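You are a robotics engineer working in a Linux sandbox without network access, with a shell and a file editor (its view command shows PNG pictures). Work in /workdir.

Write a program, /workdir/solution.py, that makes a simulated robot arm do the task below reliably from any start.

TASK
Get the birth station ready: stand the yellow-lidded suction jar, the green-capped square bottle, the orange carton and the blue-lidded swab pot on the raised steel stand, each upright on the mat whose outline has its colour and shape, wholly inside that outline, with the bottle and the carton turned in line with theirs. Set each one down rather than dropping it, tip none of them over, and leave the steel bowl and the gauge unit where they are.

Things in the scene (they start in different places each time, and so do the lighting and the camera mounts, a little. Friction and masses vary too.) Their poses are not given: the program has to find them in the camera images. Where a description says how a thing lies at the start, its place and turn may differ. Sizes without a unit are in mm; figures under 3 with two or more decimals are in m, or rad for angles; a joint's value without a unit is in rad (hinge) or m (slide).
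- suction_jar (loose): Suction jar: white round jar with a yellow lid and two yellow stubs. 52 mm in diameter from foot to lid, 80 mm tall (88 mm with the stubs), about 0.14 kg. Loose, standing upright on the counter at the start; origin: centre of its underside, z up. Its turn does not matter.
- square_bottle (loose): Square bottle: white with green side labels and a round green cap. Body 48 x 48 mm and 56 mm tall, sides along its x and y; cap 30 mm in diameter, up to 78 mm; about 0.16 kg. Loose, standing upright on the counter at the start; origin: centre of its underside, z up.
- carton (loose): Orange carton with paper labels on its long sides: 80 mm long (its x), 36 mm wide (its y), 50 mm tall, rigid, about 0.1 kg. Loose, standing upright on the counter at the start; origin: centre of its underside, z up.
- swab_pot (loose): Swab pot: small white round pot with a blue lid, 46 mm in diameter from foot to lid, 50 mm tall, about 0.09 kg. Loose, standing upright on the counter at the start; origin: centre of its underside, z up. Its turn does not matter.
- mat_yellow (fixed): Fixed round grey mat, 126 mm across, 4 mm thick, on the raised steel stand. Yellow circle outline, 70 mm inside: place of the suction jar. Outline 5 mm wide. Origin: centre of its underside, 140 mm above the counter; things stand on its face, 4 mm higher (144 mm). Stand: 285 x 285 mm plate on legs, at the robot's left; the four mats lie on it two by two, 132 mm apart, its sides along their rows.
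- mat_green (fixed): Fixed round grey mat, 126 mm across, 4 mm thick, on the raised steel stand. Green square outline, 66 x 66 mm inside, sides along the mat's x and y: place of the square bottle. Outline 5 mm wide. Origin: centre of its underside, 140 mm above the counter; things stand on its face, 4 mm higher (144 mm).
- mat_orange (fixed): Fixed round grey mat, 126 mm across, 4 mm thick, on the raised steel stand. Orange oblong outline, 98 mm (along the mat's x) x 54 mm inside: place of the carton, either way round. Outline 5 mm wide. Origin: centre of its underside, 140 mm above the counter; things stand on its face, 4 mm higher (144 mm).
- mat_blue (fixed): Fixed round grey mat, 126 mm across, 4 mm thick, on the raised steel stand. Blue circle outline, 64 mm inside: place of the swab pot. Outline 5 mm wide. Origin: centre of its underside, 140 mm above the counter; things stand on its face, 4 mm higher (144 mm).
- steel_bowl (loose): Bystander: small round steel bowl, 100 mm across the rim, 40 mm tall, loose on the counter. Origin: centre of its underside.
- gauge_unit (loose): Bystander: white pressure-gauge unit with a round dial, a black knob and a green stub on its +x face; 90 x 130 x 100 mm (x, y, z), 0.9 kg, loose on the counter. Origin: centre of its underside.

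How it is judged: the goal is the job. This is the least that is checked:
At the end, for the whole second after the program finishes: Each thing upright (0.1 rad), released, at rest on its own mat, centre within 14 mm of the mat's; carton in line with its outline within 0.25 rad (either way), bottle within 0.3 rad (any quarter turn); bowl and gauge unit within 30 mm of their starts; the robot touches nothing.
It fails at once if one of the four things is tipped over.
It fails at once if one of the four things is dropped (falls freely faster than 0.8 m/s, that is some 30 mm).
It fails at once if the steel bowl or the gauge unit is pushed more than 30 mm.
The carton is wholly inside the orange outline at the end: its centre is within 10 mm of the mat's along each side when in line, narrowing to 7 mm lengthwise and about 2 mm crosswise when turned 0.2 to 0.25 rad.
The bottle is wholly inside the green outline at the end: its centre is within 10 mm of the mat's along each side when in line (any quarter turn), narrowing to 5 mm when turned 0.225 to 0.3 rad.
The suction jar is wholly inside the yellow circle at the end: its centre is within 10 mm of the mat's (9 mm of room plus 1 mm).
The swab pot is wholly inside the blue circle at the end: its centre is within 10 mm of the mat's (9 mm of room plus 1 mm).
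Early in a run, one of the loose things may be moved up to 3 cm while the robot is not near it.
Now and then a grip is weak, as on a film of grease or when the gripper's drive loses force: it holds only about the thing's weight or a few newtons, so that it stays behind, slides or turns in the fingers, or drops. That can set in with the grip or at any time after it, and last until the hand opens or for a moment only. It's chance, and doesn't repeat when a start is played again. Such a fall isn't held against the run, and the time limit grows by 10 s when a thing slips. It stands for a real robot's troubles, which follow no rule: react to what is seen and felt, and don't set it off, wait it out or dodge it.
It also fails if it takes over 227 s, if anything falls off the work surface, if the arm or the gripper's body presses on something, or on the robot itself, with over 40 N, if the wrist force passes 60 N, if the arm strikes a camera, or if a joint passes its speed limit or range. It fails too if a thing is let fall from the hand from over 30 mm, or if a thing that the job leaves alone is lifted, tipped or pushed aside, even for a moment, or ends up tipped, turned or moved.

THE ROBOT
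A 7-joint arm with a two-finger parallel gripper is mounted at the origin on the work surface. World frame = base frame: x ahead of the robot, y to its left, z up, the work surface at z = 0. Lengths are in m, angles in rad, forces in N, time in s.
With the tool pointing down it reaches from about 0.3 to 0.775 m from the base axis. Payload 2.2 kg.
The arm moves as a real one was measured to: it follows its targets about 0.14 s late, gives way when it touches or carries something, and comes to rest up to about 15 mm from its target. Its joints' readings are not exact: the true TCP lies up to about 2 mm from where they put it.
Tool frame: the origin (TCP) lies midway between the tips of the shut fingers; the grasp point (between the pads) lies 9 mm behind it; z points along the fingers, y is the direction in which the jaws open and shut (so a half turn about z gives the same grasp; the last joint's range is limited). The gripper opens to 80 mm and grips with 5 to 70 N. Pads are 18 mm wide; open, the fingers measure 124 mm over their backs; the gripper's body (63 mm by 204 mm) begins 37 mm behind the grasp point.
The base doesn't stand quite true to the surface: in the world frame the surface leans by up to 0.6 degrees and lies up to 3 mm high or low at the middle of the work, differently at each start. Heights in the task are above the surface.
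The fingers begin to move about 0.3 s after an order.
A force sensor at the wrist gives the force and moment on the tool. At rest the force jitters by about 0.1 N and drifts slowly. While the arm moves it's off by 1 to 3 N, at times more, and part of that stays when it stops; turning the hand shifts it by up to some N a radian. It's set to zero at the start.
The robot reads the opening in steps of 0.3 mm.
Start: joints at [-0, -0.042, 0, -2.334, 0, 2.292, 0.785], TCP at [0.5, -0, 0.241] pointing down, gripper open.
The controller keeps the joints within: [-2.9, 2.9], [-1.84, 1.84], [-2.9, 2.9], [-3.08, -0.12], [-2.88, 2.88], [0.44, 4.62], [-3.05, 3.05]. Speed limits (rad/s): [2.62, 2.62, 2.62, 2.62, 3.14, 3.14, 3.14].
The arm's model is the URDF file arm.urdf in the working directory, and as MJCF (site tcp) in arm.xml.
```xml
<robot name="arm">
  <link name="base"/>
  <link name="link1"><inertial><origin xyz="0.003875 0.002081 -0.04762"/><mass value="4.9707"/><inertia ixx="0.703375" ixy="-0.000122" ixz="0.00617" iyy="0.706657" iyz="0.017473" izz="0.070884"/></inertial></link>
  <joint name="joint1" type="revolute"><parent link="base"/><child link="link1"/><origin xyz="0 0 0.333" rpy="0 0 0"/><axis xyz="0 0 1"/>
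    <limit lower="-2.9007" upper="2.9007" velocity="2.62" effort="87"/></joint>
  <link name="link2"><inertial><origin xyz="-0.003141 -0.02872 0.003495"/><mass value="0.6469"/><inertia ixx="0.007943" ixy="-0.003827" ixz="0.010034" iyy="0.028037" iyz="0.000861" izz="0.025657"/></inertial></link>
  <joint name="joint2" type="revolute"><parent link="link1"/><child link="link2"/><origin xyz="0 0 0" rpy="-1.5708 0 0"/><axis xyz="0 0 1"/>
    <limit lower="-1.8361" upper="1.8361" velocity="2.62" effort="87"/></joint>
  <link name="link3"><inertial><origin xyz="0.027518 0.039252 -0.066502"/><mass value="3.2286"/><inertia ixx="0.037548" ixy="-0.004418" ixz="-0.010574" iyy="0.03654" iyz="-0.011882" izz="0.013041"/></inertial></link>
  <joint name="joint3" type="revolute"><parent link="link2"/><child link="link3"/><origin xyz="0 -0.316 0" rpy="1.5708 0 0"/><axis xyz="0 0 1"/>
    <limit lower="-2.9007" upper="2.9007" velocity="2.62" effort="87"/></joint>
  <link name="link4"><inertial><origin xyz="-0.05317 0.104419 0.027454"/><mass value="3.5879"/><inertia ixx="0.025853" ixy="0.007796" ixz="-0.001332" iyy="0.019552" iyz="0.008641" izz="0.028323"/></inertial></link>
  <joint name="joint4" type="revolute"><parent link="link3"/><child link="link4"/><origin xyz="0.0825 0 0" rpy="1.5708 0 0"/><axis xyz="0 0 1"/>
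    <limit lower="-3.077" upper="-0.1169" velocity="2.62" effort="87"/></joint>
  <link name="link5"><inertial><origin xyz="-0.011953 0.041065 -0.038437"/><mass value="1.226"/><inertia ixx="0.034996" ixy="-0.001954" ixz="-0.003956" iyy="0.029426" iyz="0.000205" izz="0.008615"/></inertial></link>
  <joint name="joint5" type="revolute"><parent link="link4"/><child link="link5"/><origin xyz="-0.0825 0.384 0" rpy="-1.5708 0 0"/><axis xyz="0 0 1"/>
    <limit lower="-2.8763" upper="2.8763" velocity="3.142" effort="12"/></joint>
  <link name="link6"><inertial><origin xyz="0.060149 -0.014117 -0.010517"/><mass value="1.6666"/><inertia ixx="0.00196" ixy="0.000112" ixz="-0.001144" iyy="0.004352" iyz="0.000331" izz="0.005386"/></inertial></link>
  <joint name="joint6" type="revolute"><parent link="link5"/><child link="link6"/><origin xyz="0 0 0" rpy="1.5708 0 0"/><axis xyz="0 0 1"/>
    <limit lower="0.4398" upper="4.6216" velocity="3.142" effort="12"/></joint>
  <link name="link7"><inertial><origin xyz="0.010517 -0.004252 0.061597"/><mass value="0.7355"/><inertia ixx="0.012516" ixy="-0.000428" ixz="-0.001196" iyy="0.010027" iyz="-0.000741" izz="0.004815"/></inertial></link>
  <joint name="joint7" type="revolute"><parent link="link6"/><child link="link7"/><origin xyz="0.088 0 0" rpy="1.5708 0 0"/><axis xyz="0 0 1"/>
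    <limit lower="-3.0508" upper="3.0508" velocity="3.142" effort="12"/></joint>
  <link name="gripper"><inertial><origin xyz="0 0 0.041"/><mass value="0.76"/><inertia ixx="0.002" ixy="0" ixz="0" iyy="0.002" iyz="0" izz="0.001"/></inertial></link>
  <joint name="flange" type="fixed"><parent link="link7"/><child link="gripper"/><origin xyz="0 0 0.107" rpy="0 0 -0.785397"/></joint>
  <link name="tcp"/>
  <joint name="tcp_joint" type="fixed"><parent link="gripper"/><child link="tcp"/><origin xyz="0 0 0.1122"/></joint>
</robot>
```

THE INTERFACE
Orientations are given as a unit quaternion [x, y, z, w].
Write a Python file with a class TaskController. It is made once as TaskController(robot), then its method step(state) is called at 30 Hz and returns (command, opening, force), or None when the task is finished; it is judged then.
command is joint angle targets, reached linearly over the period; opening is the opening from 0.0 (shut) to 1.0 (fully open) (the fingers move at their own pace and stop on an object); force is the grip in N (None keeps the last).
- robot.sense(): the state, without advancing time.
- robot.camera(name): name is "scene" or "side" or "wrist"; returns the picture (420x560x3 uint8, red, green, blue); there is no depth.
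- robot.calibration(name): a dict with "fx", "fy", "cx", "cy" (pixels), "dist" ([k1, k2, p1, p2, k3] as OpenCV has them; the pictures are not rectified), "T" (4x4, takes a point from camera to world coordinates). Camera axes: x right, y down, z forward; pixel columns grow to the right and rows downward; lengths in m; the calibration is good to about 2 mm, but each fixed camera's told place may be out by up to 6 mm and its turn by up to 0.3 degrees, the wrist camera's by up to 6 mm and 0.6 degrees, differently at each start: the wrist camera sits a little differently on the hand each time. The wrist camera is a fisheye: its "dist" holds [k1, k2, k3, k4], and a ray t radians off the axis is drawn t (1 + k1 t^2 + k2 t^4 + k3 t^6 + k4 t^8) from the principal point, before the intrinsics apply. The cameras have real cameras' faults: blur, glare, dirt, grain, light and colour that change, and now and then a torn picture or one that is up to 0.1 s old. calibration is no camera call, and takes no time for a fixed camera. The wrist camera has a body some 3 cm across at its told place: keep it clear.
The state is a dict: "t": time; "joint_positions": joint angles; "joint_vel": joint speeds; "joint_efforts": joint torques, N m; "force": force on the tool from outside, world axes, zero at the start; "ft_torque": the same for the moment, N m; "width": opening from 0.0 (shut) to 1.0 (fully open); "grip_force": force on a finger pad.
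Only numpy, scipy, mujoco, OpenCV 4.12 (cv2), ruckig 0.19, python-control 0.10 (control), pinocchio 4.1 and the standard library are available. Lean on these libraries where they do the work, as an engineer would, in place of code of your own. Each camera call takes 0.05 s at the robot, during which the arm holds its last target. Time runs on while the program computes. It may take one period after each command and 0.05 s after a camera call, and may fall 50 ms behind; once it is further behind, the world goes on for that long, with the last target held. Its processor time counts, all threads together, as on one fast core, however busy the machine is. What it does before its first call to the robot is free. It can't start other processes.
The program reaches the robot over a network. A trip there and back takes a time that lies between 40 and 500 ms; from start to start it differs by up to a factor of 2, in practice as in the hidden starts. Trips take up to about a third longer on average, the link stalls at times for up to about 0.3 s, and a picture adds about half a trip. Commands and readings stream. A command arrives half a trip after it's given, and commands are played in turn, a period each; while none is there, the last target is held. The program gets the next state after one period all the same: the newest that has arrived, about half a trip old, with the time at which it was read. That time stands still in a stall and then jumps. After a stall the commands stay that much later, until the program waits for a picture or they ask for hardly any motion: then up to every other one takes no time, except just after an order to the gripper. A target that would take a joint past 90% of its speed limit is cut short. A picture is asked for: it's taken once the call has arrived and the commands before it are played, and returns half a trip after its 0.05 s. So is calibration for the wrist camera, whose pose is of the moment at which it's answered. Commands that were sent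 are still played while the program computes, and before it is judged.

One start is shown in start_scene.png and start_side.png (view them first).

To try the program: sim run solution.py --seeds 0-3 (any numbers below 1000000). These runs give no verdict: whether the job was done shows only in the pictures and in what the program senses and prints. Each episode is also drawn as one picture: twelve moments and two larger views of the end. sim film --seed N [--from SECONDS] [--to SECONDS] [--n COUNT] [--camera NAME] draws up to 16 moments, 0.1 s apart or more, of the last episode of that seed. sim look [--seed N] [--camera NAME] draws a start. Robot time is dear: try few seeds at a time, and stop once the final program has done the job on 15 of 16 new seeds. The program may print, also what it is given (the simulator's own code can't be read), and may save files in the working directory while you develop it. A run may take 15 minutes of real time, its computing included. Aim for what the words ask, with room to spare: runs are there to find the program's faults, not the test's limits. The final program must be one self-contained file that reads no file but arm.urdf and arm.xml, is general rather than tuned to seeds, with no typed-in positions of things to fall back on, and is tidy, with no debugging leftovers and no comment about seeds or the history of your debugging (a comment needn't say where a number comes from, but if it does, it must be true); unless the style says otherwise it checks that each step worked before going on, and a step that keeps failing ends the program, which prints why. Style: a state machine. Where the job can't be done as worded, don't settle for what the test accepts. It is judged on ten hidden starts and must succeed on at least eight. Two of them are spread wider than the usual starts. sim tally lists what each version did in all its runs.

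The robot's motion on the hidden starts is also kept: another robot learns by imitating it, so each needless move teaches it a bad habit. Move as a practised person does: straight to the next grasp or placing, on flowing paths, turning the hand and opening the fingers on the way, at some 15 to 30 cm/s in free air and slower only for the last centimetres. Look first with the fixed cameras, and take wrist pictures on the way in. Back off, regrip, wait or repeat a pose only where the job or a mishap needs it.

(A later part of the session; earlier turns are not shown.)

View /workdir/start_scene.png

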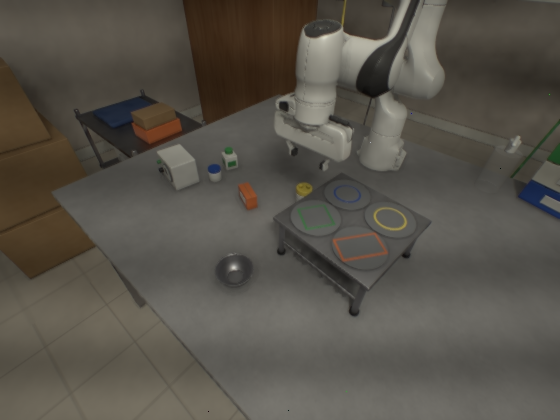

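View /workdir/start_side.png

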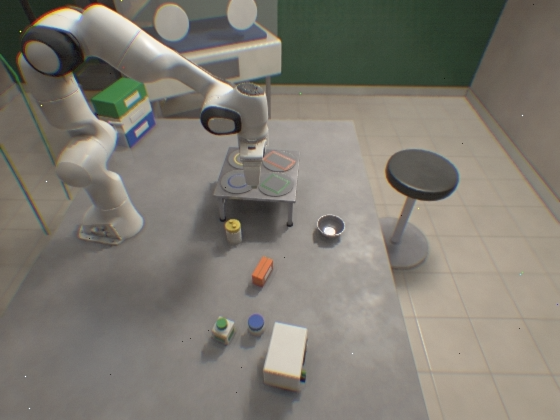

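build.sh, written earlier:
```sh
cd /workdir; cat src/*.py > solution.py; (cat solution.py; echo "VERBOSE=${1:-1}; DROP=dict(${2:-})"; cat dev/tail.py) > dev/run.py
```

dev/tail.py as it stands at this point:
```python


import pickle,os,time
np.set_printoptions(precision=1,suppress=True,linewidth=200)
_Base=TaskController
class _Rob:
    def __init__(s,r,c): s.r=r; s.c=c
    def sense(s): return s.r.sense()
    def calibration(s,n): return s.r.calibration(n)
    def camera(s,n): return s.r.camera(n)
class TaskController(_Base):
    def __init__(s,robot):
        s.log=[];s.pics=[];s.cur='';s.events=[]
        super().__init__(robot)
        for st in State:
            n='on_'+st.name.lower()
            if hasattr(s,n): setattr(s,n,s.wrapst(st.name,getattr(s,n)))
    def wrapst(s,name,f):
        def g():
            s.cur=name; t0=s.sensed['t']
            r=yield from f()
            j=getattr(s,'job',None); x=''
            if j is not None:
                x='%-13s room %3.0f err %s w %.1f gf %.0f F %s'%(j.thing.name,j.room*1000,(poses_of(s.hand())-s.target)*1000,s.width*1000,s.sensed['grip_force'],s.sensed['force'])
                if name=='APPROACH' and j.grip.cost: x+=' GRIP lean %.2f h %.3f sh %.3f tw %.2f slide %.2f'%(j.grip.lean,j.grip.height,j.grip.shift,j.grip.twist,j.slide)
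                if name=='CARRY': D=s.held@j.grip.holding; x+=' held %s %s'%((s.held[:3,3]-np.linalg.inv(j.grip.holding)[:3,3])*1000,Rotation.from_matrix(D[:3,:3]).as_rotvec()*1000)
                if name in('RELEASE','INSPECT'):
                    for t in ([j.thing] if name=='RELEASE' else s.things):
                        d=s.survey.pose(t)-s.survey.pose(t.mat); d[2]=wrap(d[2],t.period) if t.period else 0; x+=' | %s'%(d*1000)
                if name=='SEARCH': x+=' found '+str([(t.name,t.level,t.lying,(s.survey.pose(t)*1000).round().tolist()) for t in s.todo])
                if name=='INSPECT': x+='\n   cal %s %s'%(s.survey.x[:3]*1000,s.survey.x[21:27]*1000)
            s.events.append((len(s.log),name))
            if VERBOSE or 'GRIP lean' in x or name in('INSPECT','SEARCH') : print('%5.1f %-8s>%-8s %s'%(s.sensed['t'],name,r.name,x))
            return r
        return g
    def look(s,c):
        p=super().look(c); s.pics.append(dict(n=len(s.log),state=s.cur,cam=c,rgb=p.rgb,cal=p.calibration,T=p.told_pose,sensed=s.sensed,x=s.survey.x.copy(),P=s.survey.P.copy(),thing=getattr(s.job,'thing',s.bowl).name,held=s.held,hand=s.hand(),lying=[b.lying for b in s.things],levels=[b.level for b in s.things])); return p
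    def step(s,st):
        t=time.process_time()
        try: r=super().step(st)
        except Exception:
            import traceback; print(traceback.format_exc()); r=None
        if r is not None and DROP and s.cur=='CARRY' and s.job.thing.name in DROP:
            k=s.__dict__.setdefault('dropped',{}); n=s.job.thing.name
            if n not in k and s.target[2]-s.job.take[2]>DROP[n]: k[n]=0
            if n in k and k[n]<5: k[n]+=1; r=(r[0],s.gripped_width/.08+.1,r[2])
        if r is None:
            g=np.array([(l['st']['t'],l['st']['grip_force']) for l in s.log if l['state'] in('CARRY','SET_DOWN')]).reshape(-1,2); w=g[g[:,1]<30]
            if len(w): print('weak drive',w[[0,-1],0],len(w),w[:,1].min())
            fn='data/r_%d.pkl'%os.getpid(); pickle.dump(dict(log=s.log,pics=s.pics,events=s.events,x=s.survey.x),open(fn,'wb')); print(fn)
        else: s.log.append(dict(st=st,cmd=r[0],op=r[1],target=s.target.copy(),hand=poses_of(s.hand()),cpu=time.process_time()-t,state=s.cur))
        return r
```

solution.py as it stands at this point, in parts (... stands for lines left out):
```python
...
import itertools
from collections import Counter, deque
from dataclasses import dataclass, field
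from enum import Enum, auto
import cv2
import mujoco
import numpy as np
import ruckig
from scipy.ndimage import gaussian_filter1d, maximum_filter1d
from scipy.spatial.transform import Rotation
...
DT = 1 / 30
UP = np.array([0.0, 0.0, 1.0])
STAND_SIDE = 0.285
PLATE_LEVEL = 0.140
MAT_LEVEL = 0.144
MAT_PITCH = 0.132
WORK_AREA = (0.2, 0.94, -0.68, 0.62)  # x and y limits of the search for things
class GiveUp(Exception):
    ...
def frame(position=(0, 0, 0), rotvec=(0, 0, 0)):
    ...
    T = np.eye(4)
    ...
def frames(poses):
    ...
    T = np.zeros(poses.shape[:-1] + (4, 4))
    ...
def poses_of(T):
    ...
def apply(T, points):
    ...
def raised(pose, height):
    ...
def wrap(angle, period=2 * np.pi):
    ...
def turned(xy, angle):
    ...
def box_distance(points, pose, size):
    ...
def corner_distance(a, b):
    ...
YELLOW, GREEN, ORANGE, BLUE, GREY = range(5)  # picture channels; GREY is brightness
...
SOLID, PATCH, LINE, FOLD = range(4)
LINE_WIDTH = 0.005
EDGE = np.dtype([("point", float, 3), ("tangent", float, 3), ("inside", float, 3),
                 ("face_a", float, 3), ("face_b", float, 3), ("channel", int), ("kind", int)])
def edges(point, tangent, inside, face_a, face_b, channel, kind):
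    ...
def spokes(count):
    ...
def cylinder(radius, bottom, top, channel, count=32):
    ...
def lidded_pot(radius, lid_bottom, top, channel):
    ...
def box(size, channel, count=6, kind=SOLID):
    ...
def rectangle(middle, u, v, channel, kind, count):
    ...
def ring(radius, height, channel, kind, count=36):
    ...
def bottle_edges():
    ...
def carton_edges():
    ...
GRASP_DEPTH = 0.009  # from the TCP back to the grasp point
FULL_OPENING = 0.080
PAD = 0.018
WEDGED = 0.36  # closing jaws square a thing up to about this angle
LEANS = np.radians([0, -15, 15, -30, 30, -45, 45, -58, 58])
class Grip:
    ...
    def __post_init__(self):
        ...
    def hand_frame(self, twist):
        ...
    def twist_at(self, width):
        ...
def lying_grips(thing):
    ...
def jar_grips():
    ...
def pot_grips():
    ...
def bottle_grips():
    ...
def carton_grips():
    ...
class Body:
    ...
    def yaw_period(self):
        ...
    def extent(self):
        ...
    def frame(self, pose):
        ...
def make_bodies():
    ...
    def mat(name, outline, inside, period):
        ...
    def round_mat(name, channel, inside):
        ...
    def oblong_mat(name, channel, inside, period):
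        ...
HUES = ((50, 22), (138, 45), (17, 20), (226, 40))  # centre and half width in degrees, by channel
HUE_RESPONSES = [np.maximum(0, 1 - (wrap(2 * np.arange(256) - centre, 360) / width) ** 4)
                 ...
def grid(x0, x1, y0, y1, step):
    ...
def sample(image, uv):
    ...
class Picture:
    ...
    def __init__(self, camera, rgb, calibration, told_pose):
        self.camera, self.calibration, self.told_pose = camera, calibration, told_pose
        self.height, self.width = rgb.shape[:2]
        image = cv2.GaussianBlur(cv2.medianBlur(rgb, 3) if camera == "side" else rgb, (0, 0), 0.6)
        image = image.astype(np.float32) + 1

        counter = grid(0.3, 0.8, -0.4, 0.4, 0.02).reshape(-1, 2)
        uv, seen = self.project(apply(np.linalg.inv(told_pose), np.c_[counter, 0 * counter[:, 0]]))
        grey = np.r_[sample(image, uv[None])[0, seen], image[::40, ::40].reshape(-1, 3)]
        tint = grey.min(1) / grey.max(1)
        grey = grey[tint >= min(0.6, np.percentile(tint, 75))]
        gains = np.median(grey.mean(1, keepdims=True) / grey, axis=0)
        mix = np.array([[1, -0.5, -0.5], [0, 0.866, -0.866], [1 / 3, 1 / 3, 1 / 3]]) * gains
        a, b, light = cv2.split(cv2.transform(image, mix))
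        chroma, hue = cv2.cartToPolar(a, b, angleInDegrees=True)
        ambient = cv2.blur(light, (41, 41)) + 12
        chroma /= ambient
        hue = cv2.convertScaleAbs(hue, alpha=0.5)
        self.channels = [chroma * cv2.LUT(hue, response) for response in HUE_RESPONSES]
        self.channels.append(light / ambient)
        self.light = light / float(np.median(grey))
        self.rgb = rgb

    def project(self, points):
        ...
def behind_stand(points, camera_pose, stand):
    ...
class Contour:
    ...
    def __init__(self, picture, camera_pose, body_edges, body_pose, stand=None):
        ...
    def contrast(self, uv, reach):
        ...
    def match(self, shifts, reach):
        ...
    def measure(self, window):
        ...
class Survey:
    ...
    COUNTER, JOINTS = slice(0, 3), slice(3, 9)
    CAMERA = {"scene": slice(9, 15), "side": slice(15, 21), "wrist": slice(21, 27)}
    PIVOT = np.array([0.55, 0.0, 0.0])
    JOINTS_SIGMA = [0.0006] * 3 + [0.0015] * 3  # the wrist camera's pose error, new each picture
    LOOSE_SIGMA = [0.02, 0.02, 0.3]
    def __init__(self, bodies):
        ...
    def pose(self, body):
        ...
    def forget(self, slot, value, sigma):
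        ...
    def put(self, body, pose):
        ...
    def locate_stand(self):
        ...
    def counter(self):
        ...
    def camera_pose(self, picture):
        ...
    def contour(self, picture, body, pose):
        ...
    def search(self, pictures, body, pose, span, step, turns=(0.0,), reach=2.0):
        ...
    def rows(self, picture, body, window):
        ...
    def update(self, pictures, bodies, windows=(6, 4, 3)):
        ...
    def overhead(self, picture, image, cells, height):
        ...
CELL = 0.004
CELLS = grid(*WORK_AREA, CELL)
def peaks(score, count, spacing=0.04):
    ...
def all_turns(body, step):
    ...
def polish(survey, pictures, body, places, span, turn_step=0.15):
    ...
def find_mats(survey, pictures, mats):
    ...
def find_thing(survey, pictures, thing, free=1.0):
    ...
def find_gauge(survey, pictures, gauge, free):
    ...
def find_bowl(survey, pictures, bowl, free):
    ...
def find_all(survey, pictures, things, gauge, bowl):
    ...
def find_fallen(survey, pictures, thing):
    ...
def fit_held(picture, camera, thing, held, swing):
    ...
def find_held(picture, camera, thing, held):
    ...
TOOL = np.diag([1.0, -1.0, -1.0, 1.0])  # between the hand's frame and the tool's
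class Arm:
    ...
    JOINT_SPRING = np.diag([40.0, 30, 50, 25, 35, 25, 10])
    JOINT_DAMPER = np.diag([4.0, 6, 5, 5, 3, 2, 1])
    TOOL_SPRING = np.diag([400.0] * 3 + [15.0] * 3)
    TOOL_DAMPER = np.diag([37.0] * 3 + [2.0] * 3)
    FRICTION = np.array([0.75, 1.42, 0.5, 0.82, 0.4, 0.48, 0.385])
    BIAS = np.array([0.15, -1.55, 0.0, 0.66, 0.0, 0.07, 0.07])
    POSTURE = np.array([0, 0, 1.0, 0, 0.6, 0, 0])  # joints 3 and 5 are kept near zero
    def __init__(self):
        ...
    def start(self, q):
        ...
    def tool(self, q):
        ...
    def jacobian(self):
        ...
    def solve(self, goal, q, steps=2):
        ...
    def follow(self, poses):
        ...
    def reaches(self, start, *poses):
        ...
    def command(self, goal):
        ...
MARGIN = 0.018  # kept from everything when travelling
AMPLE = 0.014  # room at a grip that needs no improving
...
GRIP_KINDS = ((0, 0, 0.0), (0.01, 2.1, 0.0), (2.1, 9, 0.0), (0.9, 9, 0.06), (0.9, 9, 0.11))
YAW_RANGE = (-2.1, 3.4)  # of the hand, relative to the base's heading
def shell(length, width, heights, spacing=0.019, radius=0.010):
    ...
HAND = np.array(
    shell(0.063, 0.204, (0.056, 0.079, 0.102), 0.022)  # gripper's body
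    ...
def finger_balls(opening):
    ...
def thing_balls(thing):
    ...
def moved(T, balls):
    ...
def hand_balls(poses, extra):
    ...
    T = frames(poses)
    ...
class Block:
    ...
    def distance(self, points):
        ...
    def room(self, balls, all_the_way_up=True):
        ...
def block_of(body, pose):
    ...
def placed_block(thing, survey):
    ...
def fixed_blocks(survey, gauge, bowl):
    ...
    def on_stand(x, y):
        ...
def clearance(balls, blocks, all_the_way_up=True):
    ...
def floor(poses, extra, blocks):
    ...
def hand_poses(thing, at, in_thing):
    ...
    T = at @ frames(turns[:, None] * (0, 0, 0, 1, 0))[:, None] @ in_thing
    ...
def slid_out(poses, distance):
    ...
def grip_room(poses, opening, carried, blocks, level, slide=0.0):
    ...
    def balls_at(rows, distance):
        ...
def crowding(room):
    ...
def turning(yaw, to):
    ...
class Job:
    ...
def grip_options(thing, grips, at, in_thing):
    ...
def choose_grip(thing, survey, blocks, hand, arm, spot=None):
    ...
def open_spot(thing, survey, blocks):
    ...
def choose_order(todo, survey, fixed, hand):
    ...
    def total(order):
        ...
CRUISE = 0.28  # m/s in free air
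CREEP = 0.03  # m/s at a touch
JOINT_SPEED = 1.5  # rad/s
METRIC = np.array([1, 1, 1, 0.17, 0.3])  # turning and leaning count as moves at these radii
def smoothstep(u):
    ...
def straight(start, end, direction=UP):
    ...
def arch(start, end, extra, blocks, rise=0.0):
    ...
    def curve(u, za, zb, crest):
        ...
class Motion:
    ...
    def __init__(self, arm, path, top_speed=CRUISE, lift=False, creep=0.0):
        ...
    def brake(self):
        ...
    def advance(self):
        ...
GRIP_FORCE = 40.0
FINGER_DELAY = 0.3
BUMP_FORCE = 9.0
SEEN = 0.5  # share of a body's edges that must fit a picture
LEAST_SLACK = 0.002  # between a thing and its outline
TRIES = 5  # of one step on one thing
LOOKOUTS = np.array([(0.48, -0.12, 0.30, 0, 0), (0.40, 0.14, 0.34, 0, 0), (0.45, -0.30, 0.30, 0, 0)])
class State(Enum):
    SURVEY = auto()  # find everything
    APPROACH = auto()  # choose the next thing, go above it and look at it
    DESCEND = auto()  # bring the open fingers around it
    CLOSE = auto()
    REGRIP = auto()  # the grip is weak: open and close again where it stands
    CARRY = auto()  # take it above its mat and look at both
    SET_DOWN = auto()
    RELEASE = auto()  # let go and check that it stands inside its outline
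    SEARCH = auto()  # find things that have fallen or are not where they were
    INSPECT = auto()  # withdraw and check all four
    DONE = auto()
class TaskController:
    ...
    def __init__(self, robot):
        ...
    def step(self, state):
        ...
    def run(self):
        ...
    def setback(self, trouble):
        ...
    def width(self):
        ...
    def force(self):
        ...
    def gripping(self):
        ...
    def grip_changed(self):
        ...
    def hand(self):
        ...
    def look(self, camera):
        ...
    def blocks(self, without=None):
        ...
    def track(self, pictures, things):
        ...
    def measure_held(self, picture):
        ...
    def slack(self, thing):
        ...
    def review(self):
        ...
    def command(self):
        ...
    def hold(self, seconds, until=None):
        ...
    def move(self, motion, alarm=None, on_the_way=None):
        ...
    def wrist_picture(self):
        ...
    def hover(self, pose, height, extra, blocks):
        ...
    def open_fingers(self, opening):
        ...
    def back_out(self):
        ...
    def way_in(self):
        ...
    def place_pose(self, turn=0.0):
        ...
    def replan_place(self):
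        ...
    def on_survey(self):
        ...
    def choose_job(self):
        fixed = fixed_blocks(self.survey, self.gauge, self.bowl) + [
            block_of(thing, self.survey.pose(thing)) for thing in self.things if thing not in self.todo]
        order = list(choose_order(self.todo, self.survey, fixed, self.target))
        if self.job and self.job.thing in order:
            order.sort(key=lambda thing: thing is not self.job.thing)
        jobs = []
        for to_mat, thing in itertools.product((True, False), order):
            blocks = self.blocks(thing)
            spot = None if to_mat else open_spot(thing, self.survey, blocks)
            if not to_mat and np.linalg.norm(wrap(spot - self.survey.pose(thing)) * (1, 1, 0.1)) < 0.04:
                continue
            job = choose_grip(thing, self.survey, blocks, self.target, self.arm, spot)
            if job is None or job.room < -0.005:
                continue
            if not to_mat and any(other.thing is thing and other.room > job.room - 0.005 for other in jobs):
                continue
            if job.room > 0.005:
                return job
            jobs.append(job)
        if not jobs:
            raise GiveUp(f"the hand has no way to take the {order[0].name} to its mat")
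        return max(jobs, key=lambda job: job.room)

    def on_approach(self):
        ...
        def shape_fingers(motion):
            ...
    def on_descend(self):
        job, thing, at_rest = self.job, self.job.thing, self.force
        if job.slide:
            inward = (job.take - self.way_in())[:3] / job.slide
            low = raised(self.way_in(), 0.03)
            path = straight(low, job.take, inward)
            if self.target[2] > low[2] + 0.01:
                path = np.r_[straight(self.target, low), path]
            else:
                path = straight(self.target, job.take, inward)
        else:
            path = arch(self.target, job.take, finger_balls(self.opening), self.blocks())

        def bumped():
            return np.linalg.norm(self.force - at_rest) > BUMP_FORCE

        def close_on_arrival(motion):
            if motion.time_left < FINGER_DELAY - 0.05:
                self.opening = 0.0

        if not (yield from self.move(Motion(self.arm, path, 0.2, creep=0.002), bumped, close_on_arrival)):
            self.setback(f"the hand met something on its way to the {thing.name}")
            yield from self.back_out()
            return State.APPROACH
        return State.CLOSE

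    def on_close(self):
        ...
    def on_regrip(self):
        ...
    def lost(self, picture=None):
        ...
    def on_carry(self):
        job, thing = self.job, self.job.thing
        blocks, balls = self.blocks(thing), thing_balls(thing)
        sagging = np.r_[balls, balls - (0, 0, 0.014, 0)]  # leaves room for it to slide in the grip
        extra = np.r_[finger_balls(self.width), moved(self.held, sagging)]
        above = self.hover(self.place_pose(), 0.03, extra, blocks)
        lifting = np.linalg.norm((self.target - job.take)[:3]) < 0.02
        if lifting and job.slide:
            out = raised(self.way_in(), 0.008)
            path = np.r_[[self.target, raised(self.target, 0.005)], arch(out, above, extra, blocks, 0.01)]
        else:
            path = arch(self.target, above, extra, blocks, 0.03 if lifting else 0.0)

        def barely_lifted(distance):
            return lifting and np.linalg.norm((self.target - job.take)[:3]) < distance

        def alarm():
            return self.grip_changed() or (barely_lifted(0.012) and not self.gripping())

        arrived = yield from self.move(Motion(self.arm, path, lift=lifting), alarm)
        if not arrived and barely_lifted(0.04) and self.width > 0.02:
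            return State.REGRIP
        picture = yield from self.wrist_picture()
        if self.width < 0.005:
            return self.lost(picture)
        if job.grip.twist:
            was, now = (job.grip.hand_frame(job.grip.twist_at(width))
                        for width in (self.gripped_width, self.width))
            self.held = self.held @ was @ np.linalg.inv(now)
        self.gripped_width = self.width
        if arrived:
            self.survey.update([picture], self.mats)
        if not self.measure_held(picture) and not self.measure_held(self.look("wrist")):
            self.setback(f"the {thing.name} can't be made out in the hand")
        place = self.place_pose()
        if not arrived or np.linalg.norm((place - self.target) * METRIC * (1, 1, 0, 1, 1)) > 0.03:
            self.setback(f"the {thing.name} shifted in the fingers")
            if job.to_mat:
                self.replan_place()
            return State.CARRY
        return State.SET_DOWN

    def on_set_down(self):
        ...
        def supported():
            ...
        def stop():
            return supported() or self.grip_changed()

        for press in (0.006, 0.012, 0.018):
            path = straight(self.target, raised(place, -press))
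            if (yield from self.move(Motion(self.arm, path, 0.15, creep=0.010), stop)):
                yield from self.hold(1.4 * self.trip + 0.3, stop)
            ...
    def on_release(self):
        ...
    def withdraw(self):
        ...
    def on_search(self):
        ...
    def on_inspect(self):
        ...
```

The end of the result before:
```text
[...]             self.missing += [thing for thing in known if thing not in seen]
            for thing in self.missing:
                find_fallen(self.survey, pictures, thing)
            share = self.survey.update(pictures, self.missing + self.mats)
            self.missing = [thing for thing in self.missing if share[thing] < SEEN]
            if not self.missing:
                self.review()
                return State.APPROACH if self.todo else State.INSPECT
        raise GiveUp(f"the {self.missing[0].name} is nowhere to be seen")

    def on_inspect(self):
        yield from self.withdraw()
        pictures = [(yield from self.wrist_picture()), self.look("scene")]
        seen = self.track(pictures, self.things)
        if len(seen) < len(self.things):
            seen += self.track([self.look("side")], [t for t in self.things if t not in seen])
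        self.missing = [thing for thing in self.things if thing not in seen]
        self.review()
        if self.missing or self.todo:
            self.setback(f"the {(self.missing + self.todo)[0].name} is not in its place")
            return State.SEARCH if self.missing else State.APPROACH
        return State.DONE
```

```bash
cd /workdir && sed -n 240,300p solution.py; awk 'length>100{print FILENAME":"FNR": "$0}' src/*.py; grep -n "rgb" dev/*.py | grep -v run.py | cut -c1-160
```

```text
    grips = [Grip(0.036, 0.033, 0.0)]
    for lean, shift, twist in itertools.product(LEANS, (-0.022, 0, 0.022),
                                                np.radians([0, -18, 18, -35, 35])):
        # The palm, 37 mm behind the grasp point, has to clear the carton's top corner.
        corner = 0.011 * np.cos(lean) + 0.040 * abs(np.sin(lean)) - shift * np.sin(lean)
        if corner < 0.031 and (abs(twist) < 0.4 or shift * lean >= 0):
            grips.append(Grip(0.036, 0.039, lean, 0.3, shift * (0.7 if twist else 1), twist=twist))
    return grips


@dataclass(eq=False)
class Body:
    """Something that the cameras locate. Its x, y and yaw are kept by the Survey."""
    name: str
    edges: np.ndarray
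    size: tuple = (0, 0, 0)  # of the box or cylinder that holds it, upright
    period: float = 0.0  # turn about its own z after which it looks the same; 0 if it is round
    channel: int = GREY
    level: float = 0.0  # height of what it rests on
    lying: bool = False  # on its side
    mass: float = 0.0
    mat: "Body" = None
    grips: list = field(default_factory=list)

    @property
    def yaw_period(self):
        return 2 * np.pi if self.lying else self.period

    @property
    def extent(self):
        length, width, height = self.size
        if not self.lying:
            return self.size
        return (height, width, length) if length == width else (length, height, width)

    def frame(self, pose):
        T = frames((pose[0], pose[1], self.level, pose[2], 0))
        if not self.lying:
            return T
        # An oblong thing lies on its long side, any other with its top towards its yaw.
        axis = (0, 1, 0) if self.size[0] == self.size[1] else (1, 0, 0)
        tipped = frame(UP * self.extent[2] / 2, np.multiply(axis, np.pi / 2))
        return T @ tipped @ frame(-UP * self.size[2] / 2)


def make_bodies():
    """The four things (each with its mat), the gauge unit and the bowl."""
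    def mat(name, outline, inside, period):
        return Body(name + " mat", outline, inside, period, outline["channel"][0], MAT_LEVEL)

    def round_mat(name, channel, inside):
        return mat(name, ring((inside + LINE_WIDTH) / 2, 0, channel, LINE), (inside, inside), 0.0)

    def oblong_mat(name, channel, inside, period):
        u, v = np.diag(np.r_[np.add(inside, LINE_WIDTH), 0])[:2] / 2
        return mat(name, rectangle(np.zeros(3), u, v, channel, LINE, 9), inside, period)

    things = [
        Body("suction jar", lidded_pot(0.0257, 0.066, 0.080, YELLOW), (0.052, 0.052, 0.088), 0.0,
             YELLOW, mass=0.14, mat=round_mat("yellow", YELLOW, 0.070), grips=jar_grips()),
        Body("square bottle", bottle_edges(), (0.048, 0.048, 0.078), np.pi / 2, GREEN, mass=0.16,
src/10_shapes.py:68: # The solids' edges are rounded, so the sizes that show in pictures are a little under the true ones.
src/20_vision.py:217:             score = sum(Contour(*view, body.edges, body.frame(tried), self.stand).match(shifts, reach)
src/20_vision.py:225:         """Jacobian, misfit in pixels, trust, weight and tolerance of a body's edge samples in a picture."""
src/20_vision.py:373:     """First look: put every body into the survey. Returns the share of each one's edges that fit."""
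src/20_vision.py:416:             change = np.linalg.solve(stiffness + (J.T * w) @ J, J.T @ (w * misfit) - stiffness @ total)
src/30_arm.py:79:             return False  # a leaning hand nearly in line with the forearm would whip the wrist round
src/40_plan.py:50:     """Balls (pose, ball, 4) for the hand and wrist at poses, with extra ones in the hand's frame."""
src/40_plan.py:53:     inward = -poses[:, :3] * (1, 1, 0) / np.linalg.norm(poses[:, :2], axis=1, keepdims=True) + 0.8 * UP
src/40_plan.py:159:     extra = np.concatenate([np.array([finger_balls(width) for width in openings])[which], carried], 1)
src/45_path.py:24:     """Quickest clear path that rises (at least by rise), swings over in one curve and comes down."""
src/45_path.py:33:     za, zb, lift = (a.reshape(-1, 1) for a in np.meshgrid(start[2] + rise + runs, end[2] + runs, lifts))
src/50_task.py:11: LOOKOUTS = np.array([(0.48, -0.12, 0.30, 0, 0), (0.40, 0.14, 0.34, 0, 0), (0.45, -0.30, 0.30, 0, 0)])
src/50_task.py:55:             spare = ", ".join(f"{thing.name} {1000 * self.slack(thing):.1f}" for thing in self.things)
src/50_task.py:104:         """Refit things near where they were, starting afresh any that has moved; return those seen."""
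src/50_task.py:196:         """The hand pose that stands the held thing on its mat, at about a turn from the planned one."""
src/50_task.py:209:         """Choose afresh how to turn the hand at the mat, for a thing that has shifted in the grip."""
src/50_task.py:217:         self.job.place = next((pose for pose in ranked if self.arm.reaches(self.target, pose)), self.job.place)
src/50_task.py:245:             block_of(thing, self.survey.pose(thing)) for thing in self.things if thing not in self.todo]
src/50_task.py:253:             if not to_mat and np.linalg.norm(wrap(spot - self.survey.pose(thing)) * (1, 1, 0.1)) < 0.04:
src/50_task.py:258:             if not to_mat and any(other.thing is thing and other.room > job.room - 0.005 for other in jobs):
src/50_task.py:278:         yield from self.move(Motion(self.arm, arch(start, above, fingers, self.blocks())), None, shape_fingers)
src/50_task.py:325:         if not (yield from self.move(Motion(self.arm, path, 0.2, creep=0.002), bumped, close_on_arrival)):
src/50_task.py:336:         yield from self.hold(0.3 if job.grip.twist else 2 * DT)  # a wedged thing may yet snap square
src/50_task.py:344:         self.held = frame(offset) @ np.linalg.inv(job.grip.hand_frame(job.grip.twist_at(self.width)))
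src/50_task.py:352:             yield from self.move(Motion(self.arm, np.array([self.target, job.take]), 0.1, creep=0.004))
src/50_task.py:375:             path = np.r_[[self.target, raised(self.target, 0.005)], arch(out, above, extra, blocks, 0.01)]
src/50_task.py:437:         for pose in straight(self.target, raised(self.target, self.hand()[2, 3] - self.target[2] - 0.001))[5::6]:
dev/sheet.py:7:            im=p['rgb'][:,:,::-1].copy(); cv2.putText(im,'%s %s %.1f w%.1f'%(f,p['state'],p['sensed']['t'],p['sensed']['width']*80),(5,20),0,.6,(
dev/t1.py:27:    im=cv2.resize(p.rgb[:,:,::-1],None,fx=k,fy=k,interpolation=cv2.INTER_CUBIC)
dev/t4.py:8:    r=d['pics'][i]; p=Picture(r['cam'],r['rgb'],r['cal'],r['T']); C=np.linalg.inv(S.camera_pose(p))
dev/t4.py:9:    k=620/(box_[3]-box_[1]); im=cv2.resize(r['rgb'][box_[1]:box_[3],box_[0]:box_[2],::-1],None,fx=k,fy=k,interpolation=cv2.INTER_CUBIC)
dev/t7.py:10:        th=[t for t in things if t.name==r['thing']][0]; S.x=r['x']; p=Picture('wrist',r['rgb'],r['cal'],r['T'])
dev/t7.py:16:        im=cv2.resize(r['rgb'][170:350,230:410,::-1],None,fx=2.5,fy=2.5,interpolation=cv2.INTER_CUBIC); im=cv2.convertScaleAbs(im,alpha=120/im.mean
dev/t8.py:10:        th=[t for t in c.things if t.name==r['thing']][0]; S.x=r['x']; p=Picture('wrist',r['rgb'],r['cal'],r['T'])
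dev/t8.py:15:        im=cv2.resize(r['rgb'][130:350,210:430,::-1],None,fx=2,fy=2,interpolation=cv2.INTER_CUBIC); im=cv2.convertScaleAbs(im,alpha=120/im.mean())
dev/tail.py:37:        p=super().look(c); s.pics.append(dict(n=len(s.log),state=s.cur,cam=c,rgb=p.rgb,cal=p.calibration,T=p.told_pose,sensed=s.sensed,x=s.survey
dev/v4.py:18:    im=p['rgb'][:,:,::-1].copy(); cv2.putText(im,'%s %.1f'%(p['state'],p['sensed']['t']),(5,20),0,.6,(0,255,255)); ims.append(im)
```

```bash
cd /workdir && cat > dev/e_tidy.py <<'EOF'
exec(open('dev/sub.py').read())
sub('src/10_shapes.py',("# The solids' edges are rounded, so the sizes that show in pictures are a little under the true ones.","# The solids' edges are rounded, so the sizes seen in pictures are a little under the true ones."))
sub('src/20_vision.py',
("        self.rgb = rgb\n",""),
("""            score = sum(Contour(*view, body.edges, body.frame(tried), self.stand).match(shifts, reach)
                        for view in views)
""","""            contours = (Contour(*view, body.edges, body.frame(tried), self.stand) for view in views)
            score = sum(contour.match(shifts, reach) for contour in contours)
"""),
("Jacobian, misfit in pixels, trust, weight and tolerance of a body's edge samples in a picture.","Jacobian, misfit in pixels, trust, weight and tolerance of a body's edge samples."),
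("First look: put every body into the survey. Returns the share of each one's edges that fit.","First look: put every body into the survey. Returns the share of its edges that fit."),
("""            change = np.linalg.solve(stiffness + (J.T * w) @ J, J.T @ (w * misfit) - stiffness @ total)
""","""            H = stiffness + (J.T * w) @ J
            change = np.linalg.solve(H, J.T @ (w * misfit) - stiffness @ total)
"""))
sub('src/30_arm.py',("# a leaning hand nearly in line with the forearm would whip the wrist round","# a leaning hand in line with the forearm would whip the wrist round"))
sub('src/40_plan.py',
("Balls (pose, ball, 4) for the hand and wrist at poses, with extra ones in the hand's frame.","Balls (pose, ball, 4) of the hand and wrist at poses, with extra ones in the hand's frame"+"."),
("""    inward = -poses[:, :3] * (1, 1, 0) / np.linalg.norm(poses[:, :2], axis=1, keepdims=True) + 0.8 * UP
""","""    outward = poses[:, :3] * (1, 1, 0) / np.linalg.norm(poses[:, :2], axis=1, keepdims=True)
    inward = 0.8 * UP - outward
"""),
("""    extra = np.concatenate([np.array([finger_balls(width) for width in openings])[which], carried], 1)
""","""    fingers = np.array([finger_balls(width) for width in openings])[which]
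    extra = np.concatenate([fingers, carried], 1)
"""))
sub('src/45_path.py',
("Quickest clear path that rises (at least by rise), swings over in one curve and comes down.","Quickest clear path that goes up (at least by rise), over in one curve, and down."),
("""    za, zb, lift = (a.reshape(-1, 1) for a in np.meshgrid(start[2] + rise + runs, end[2] + runs, lifts))
""","""    choices = np.meshgrid(start[2] + rise + runs, end[2] + runs, lifts)
    za, zb, lift = (choice.reshape(-1, 1) for choice in choices)
"""))
sub('src/50_task.py',
("""LOOKOUTS = np.array([(0.48, -0.12, 0.30, 0, 0), (0.40, 0.14, 0.34, 0, 0), (0.45, -0.30, 0.30, 0, 0)])
""","""EMPTY = 0.005  # the fingers hold nothing when they are closer than this
# Hand poses from which the wrist camera overlooks the counter, for when a thing is lost.
LOOKOUTS = np.array([(0.48, -0.12, 0.30, 0.0, 0.0),
                     (0.40, 0.14, 0.34, 0.0, 0.0),
                     (0.45, -0.30, 0.30, 0.0, 0.0)])
"""),
("self.width < 0.005","self.width < EMPTY"),
("""            spare = ", ".join(f"{thing.name} {1000 * self.slack(thing):.1f}" for thing in self.things)
            print(f"Done: all four stand inside their outlines (mm to spare: {spare}).")
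""","""            spare = (f"{thing.name} {1000 * self.slack(thing):.1f}" for thing in self.things)
            print(f"Done: all four stand inside their outlines (mm to spare: {', '.join(spare)}).")
"""),
("Refit things near where they were, starting afresh any that has moved; return those seen.","Refit things near where they were, afresh if one has moved; return those seen."),
("The hand pose that stands the held thing on its mat, at about a turn from the planned one.","The hand pose that stands the held thing on its mat, turned from the planned one."),
("Choose afresh how to turn the hand at the mat, for a thing that has shifted in the grip.","Choose afresh how to turn the hand at the mat, after the thing shifted in the grip."),
("""        self.job.place = next((pose for pose in ranked if self.arm.reaches(self.target, pose)), self.job.place)
""","""        reachable = (pose for pose in ranked if self.arm.reaches(self.target, pose))
        self.job.place = next(reachable, self.job.place)
"""),
("""        fixed = fixed_blocks(self.survey, self.gauge, self.bowl) + [
            block_of(thing, self.survey.pose(thing)) for thing in self.things if thing not in self.todo]
""","""        \"\"\"The first job that leaves the hand room; else move a thing into the open first.\"\"\"
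        done = [thing for thing in self.things if thing not in self.todo]
        fixed = fixed_blocks(self.survey, self.gauge, self.bowl) + [
            block_of(thing, self.survey.pose(thing)) for thing in done]
"""),
("""            spot = None if to_mat else open_spot(thing, self.survey, blocks)
            if not to_mat and np.linalg.norm(wrap(spot - self.survey.pose(thing)) * (1, 1, 0.1)) < 0.04:
                continue
""","""            spot = None
            if not to_mat:
                spot = open_spot(thing, self.survey, blocks)
                if np.linalg.norm(wrap(spot - self.survey.pose(thing)) * (1, 1, 0.1)) < 0.04:
                    continue
"""),
("""            if not to_mat and any(other.thing is thing and other.room > job.room - 0.005 for other in jobs):
                continue
""","""            if any(other.thing is thing and other.room > job.room - 0.005 for other in jobs):
                continue  # going straight to the mat is about as good
"""),
("""        yield from self.move(Motion(self.arm, arch(start, above, fingers, self.blocks())), None, shape_fingers)
""","""        path = arch(start, above, fingers, self.blocks())
        yield from self.move(Motion(self.arm, path), on_the_way=shape_fingers)
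"""),
("""            path = straight(low, job.take, inward)
            if self.target[2] > low[2] + 0.01:
                path = np.r_[straight(self.target, low), path]
""","""            if self.target[2] > low[2] + 0.01:
                path = np.r_[straight(self.target, low), straight(low, job.take, inward)]
"""),
("""        if not (yield from self.move(Motion(self.arm, path, 0.2, creep=0.002), bumped, close_on_arrival)):
""","""        motion = Motion(self.arm, path, 0.2, creep=0.002)
        if not (yield from self.move(motion, bumped, close_on_arrival)):
"""),
("# a wedged thing may yet snap square","# a wedged thing may snap square"),
("""        self.held = frame(offset) @ np.linalg.inv(job.grip.hand_frame(job.grip.twist_at(self.width)))
""","""        holding = job.grip.hand_frame(job.grip.twist_at(self.width))
        self.held = frame(offset) @ np.linalg.inv(holding)
"""),
("""            yield from self.move(Motion(self.arm, np.array([self.target, job.take]), 0.1, creep=0.004))
""","""            back = np.array([self.target, job.take])
            yield from self.move(Motion(self.arm, back, 0.1, creep=0.004))
"""),
("""            path = np.r_[[self.target, raised(self.target, 0.005)], arch(out, above, extra, blocks, 0.01)]
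""","""            path = np.r_[[self.target, raised(self.target, 0.005)],
                         arch(out, above, extra, blocks, 0.01)]
"""),
("""        for pose in straight(self.target, raised(self.target, self.hand()[2, 3] - self.target[2] - 0.001))[5::6]:
            self.target = pose
""","""        pressing, relief = self.target, self.hand()[2, 3] - self.target[2] - 0.001
        for part in np.linspace(0.1, 1, 10):
            self.target = raised(pressing, part * relief)
"""))
sub('dev/tail.py',("_Base=TaskController\n","_Base=TaskController\n_P=Picture\nclass Picture(_P):\n    def __init__(s,c,rgb,*a): super().__init__(c,rgb,*a); s.rgb=rgb\n"))
EOF
python dev/e_tidy.py && sh dev/build.sh 0 && awk 'length>100{print FILENAME":"FNR": "$0}' src/*.py; cat dev/t5.py; head -30 dev/t1.py
python - <<'EOF'
import ast,re,collections
s=open('/workdir/solution.py').read()
t=ast.parse(s)
names=collections.Counter(re.findall(r'[A-Za-z_]\w*',s))
print([n for n in {x.name for x in ast.walk(t) if isinstance(x,(ast.FunctionDef,ast.ClassDef))}|{x.id for x in ast.walk(t) if isinstance(x,ast.Name)}|{x.attr for x in ast.walk(t) if isinstance(x,ast.Attribute) and isinstance(x.ctx,ast.Store)}|{a.name for x in ast.walk(t) if isinstance(x,(ast.Import,ast.ImportFrom)) for a in x.names} if names[n]==1])
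for f in ast.walk(t):
    if isinstance(f,ast.FunctionDef):
        st={n.id for n in ast.walk(f) if isinstance(n,ast.Name) and isinstance(n.ctx,ast.Store)}|{a.arg for a in f.args.args}
        ld={n.id for n in ast.walk(f) if isinstance(n,ast.Name) and isinstance(n.ctx,ast.Load)}
        if st-ld-{'_','self'}: print(f.name,st-ld-{'_','self'})
EOF
```

```text
import pickle,glob,sys,time
sys.path.insert(0,".")
from solution import *
np.set_printoptions(precision=0,suppress=True,linewidth=170)
lay=[]
for f in sorted(glob.glob('data/p0_*'))+sorted(glob.glob('data/p2_*')):
    d=pickle.load(open(f,'rb')); t=time.process_time()
    pics=[Picture(c,d[c],d[c+'_cal'],d[c+'_cal']['T']) for c in('scene','side','wrist')]
    things,gauge,bowl=make_bodies(); B=things+[t.mat for t in things]+[gauge,bowl]; S=Survey(B)
    sh=find_all(S,pics,things,gauge,bowl); lay.append([S.pose(b) for b in B])
    print(f[5:12],'%.2f'%(time.process_time()-t),np.array(list(sh.values()))*100,S.pose(bowl)[:2]*1000,S.pose(gauge)[:2]*1000,'edge',np.array([box_distance(S.pose(t),S.stand,(.285,.285)) for t in things]).min().round(3))
old=pickle.load(open('data/layouts.pk','rb')); d=np.linalg.norm((np.array(old)-lay)[...,:2],axis=-1); print(np.argwhere(d>.003)); pickle.dump(lay,open('data/layouts.pk','wb'))
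import pickle,glob,sys,time
exec(''.join(open('src/'+f).read() for f in ['00_head.py','10_shapes.py','20_vision.py']))
np.set_printoptions(precision=1,suppress=True,linewidth=170)
def first(pics,verbose=True):
    things,gauge,bowl=make_bodies(); mats=[t.mat for t in things]; B=things+mats+[gauge,bowl]
    S=Survey(B); t0=time.process_time()
    for m,p in find_mats(S,pics,mats).items(): S.put(m,p)
    t1=time.process_time()
    sp=stand_pose(np.array([S.pose(m)[:2] for m in mats]))
    free=(box_distance(CELLS,sp,(STAND_SIDE,)*2)>0).astype(np.float32)
    sc=[]
    for t in things:
        s,p=find_thing(S,pics,t,free); S.put(t,p); sc.append(round(float(s),2))
    t2=time.process_time()
    free=(box_distance(CELLS,sp,(STAND_SIDE,)*2)>0.04).astype(np.float32)
    S.put(gauge,find_gauge(S,pics,gauge,free))
    for b in things+[gauge]: free*=box_distance(CELLS,S.pose(b),b.size)>0.04
    S.put(bowl,find_bowl(S,pics,bowl,free))
    t3=time.process_time()
    sh=S.update(pics,B,windows=(7,5,3,3)); t4=time.process_time()
    if verbose:
        M=np.array([S.pose(m)[:2] for m in mats])
        print('time',np.diff([t0,t1,t2,t3,t4])*1000,sc,'share',np.array(list(sh.values()))*100)
        print('  cams',S.x[:3]*1000,S.x[9:27]*1000); print('  pitch',np.sort([np.linalg.norm(a-b) for a,b in itertools.combinations(M,2)])*1000, 'stand',stand_pose(M)*1000,'gauge',S.pose(gauge)*1000,'bowl',S.pose(bowl)*1000)
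    return S,B
def draw(S,B,p,k=2):
    im=cv2.resize(p.rgb[:,:,::-1],None,fx=k,fy=k,interpolation=cv2.INTER_CUBIC)
    im=cv2.convertScaleAbs(im,alpha=120/im.mean())
    for b in B:
        c=S.contour(p,b,S.pose(b))
['on_search', '__post_init__', 'on_regrip', 'target_position', 'sorted', 'max_velocity', 'current_position', 'on_approach', 'Exception', 'on_carry', 'getattr', 'on_inspect', 'max_jerk', 'numpy', 'on_close', 'str', 'control_interface', 'on_survey', 'on_descend', 'on_set_down', 'max_acceleration', 'on_release']
```

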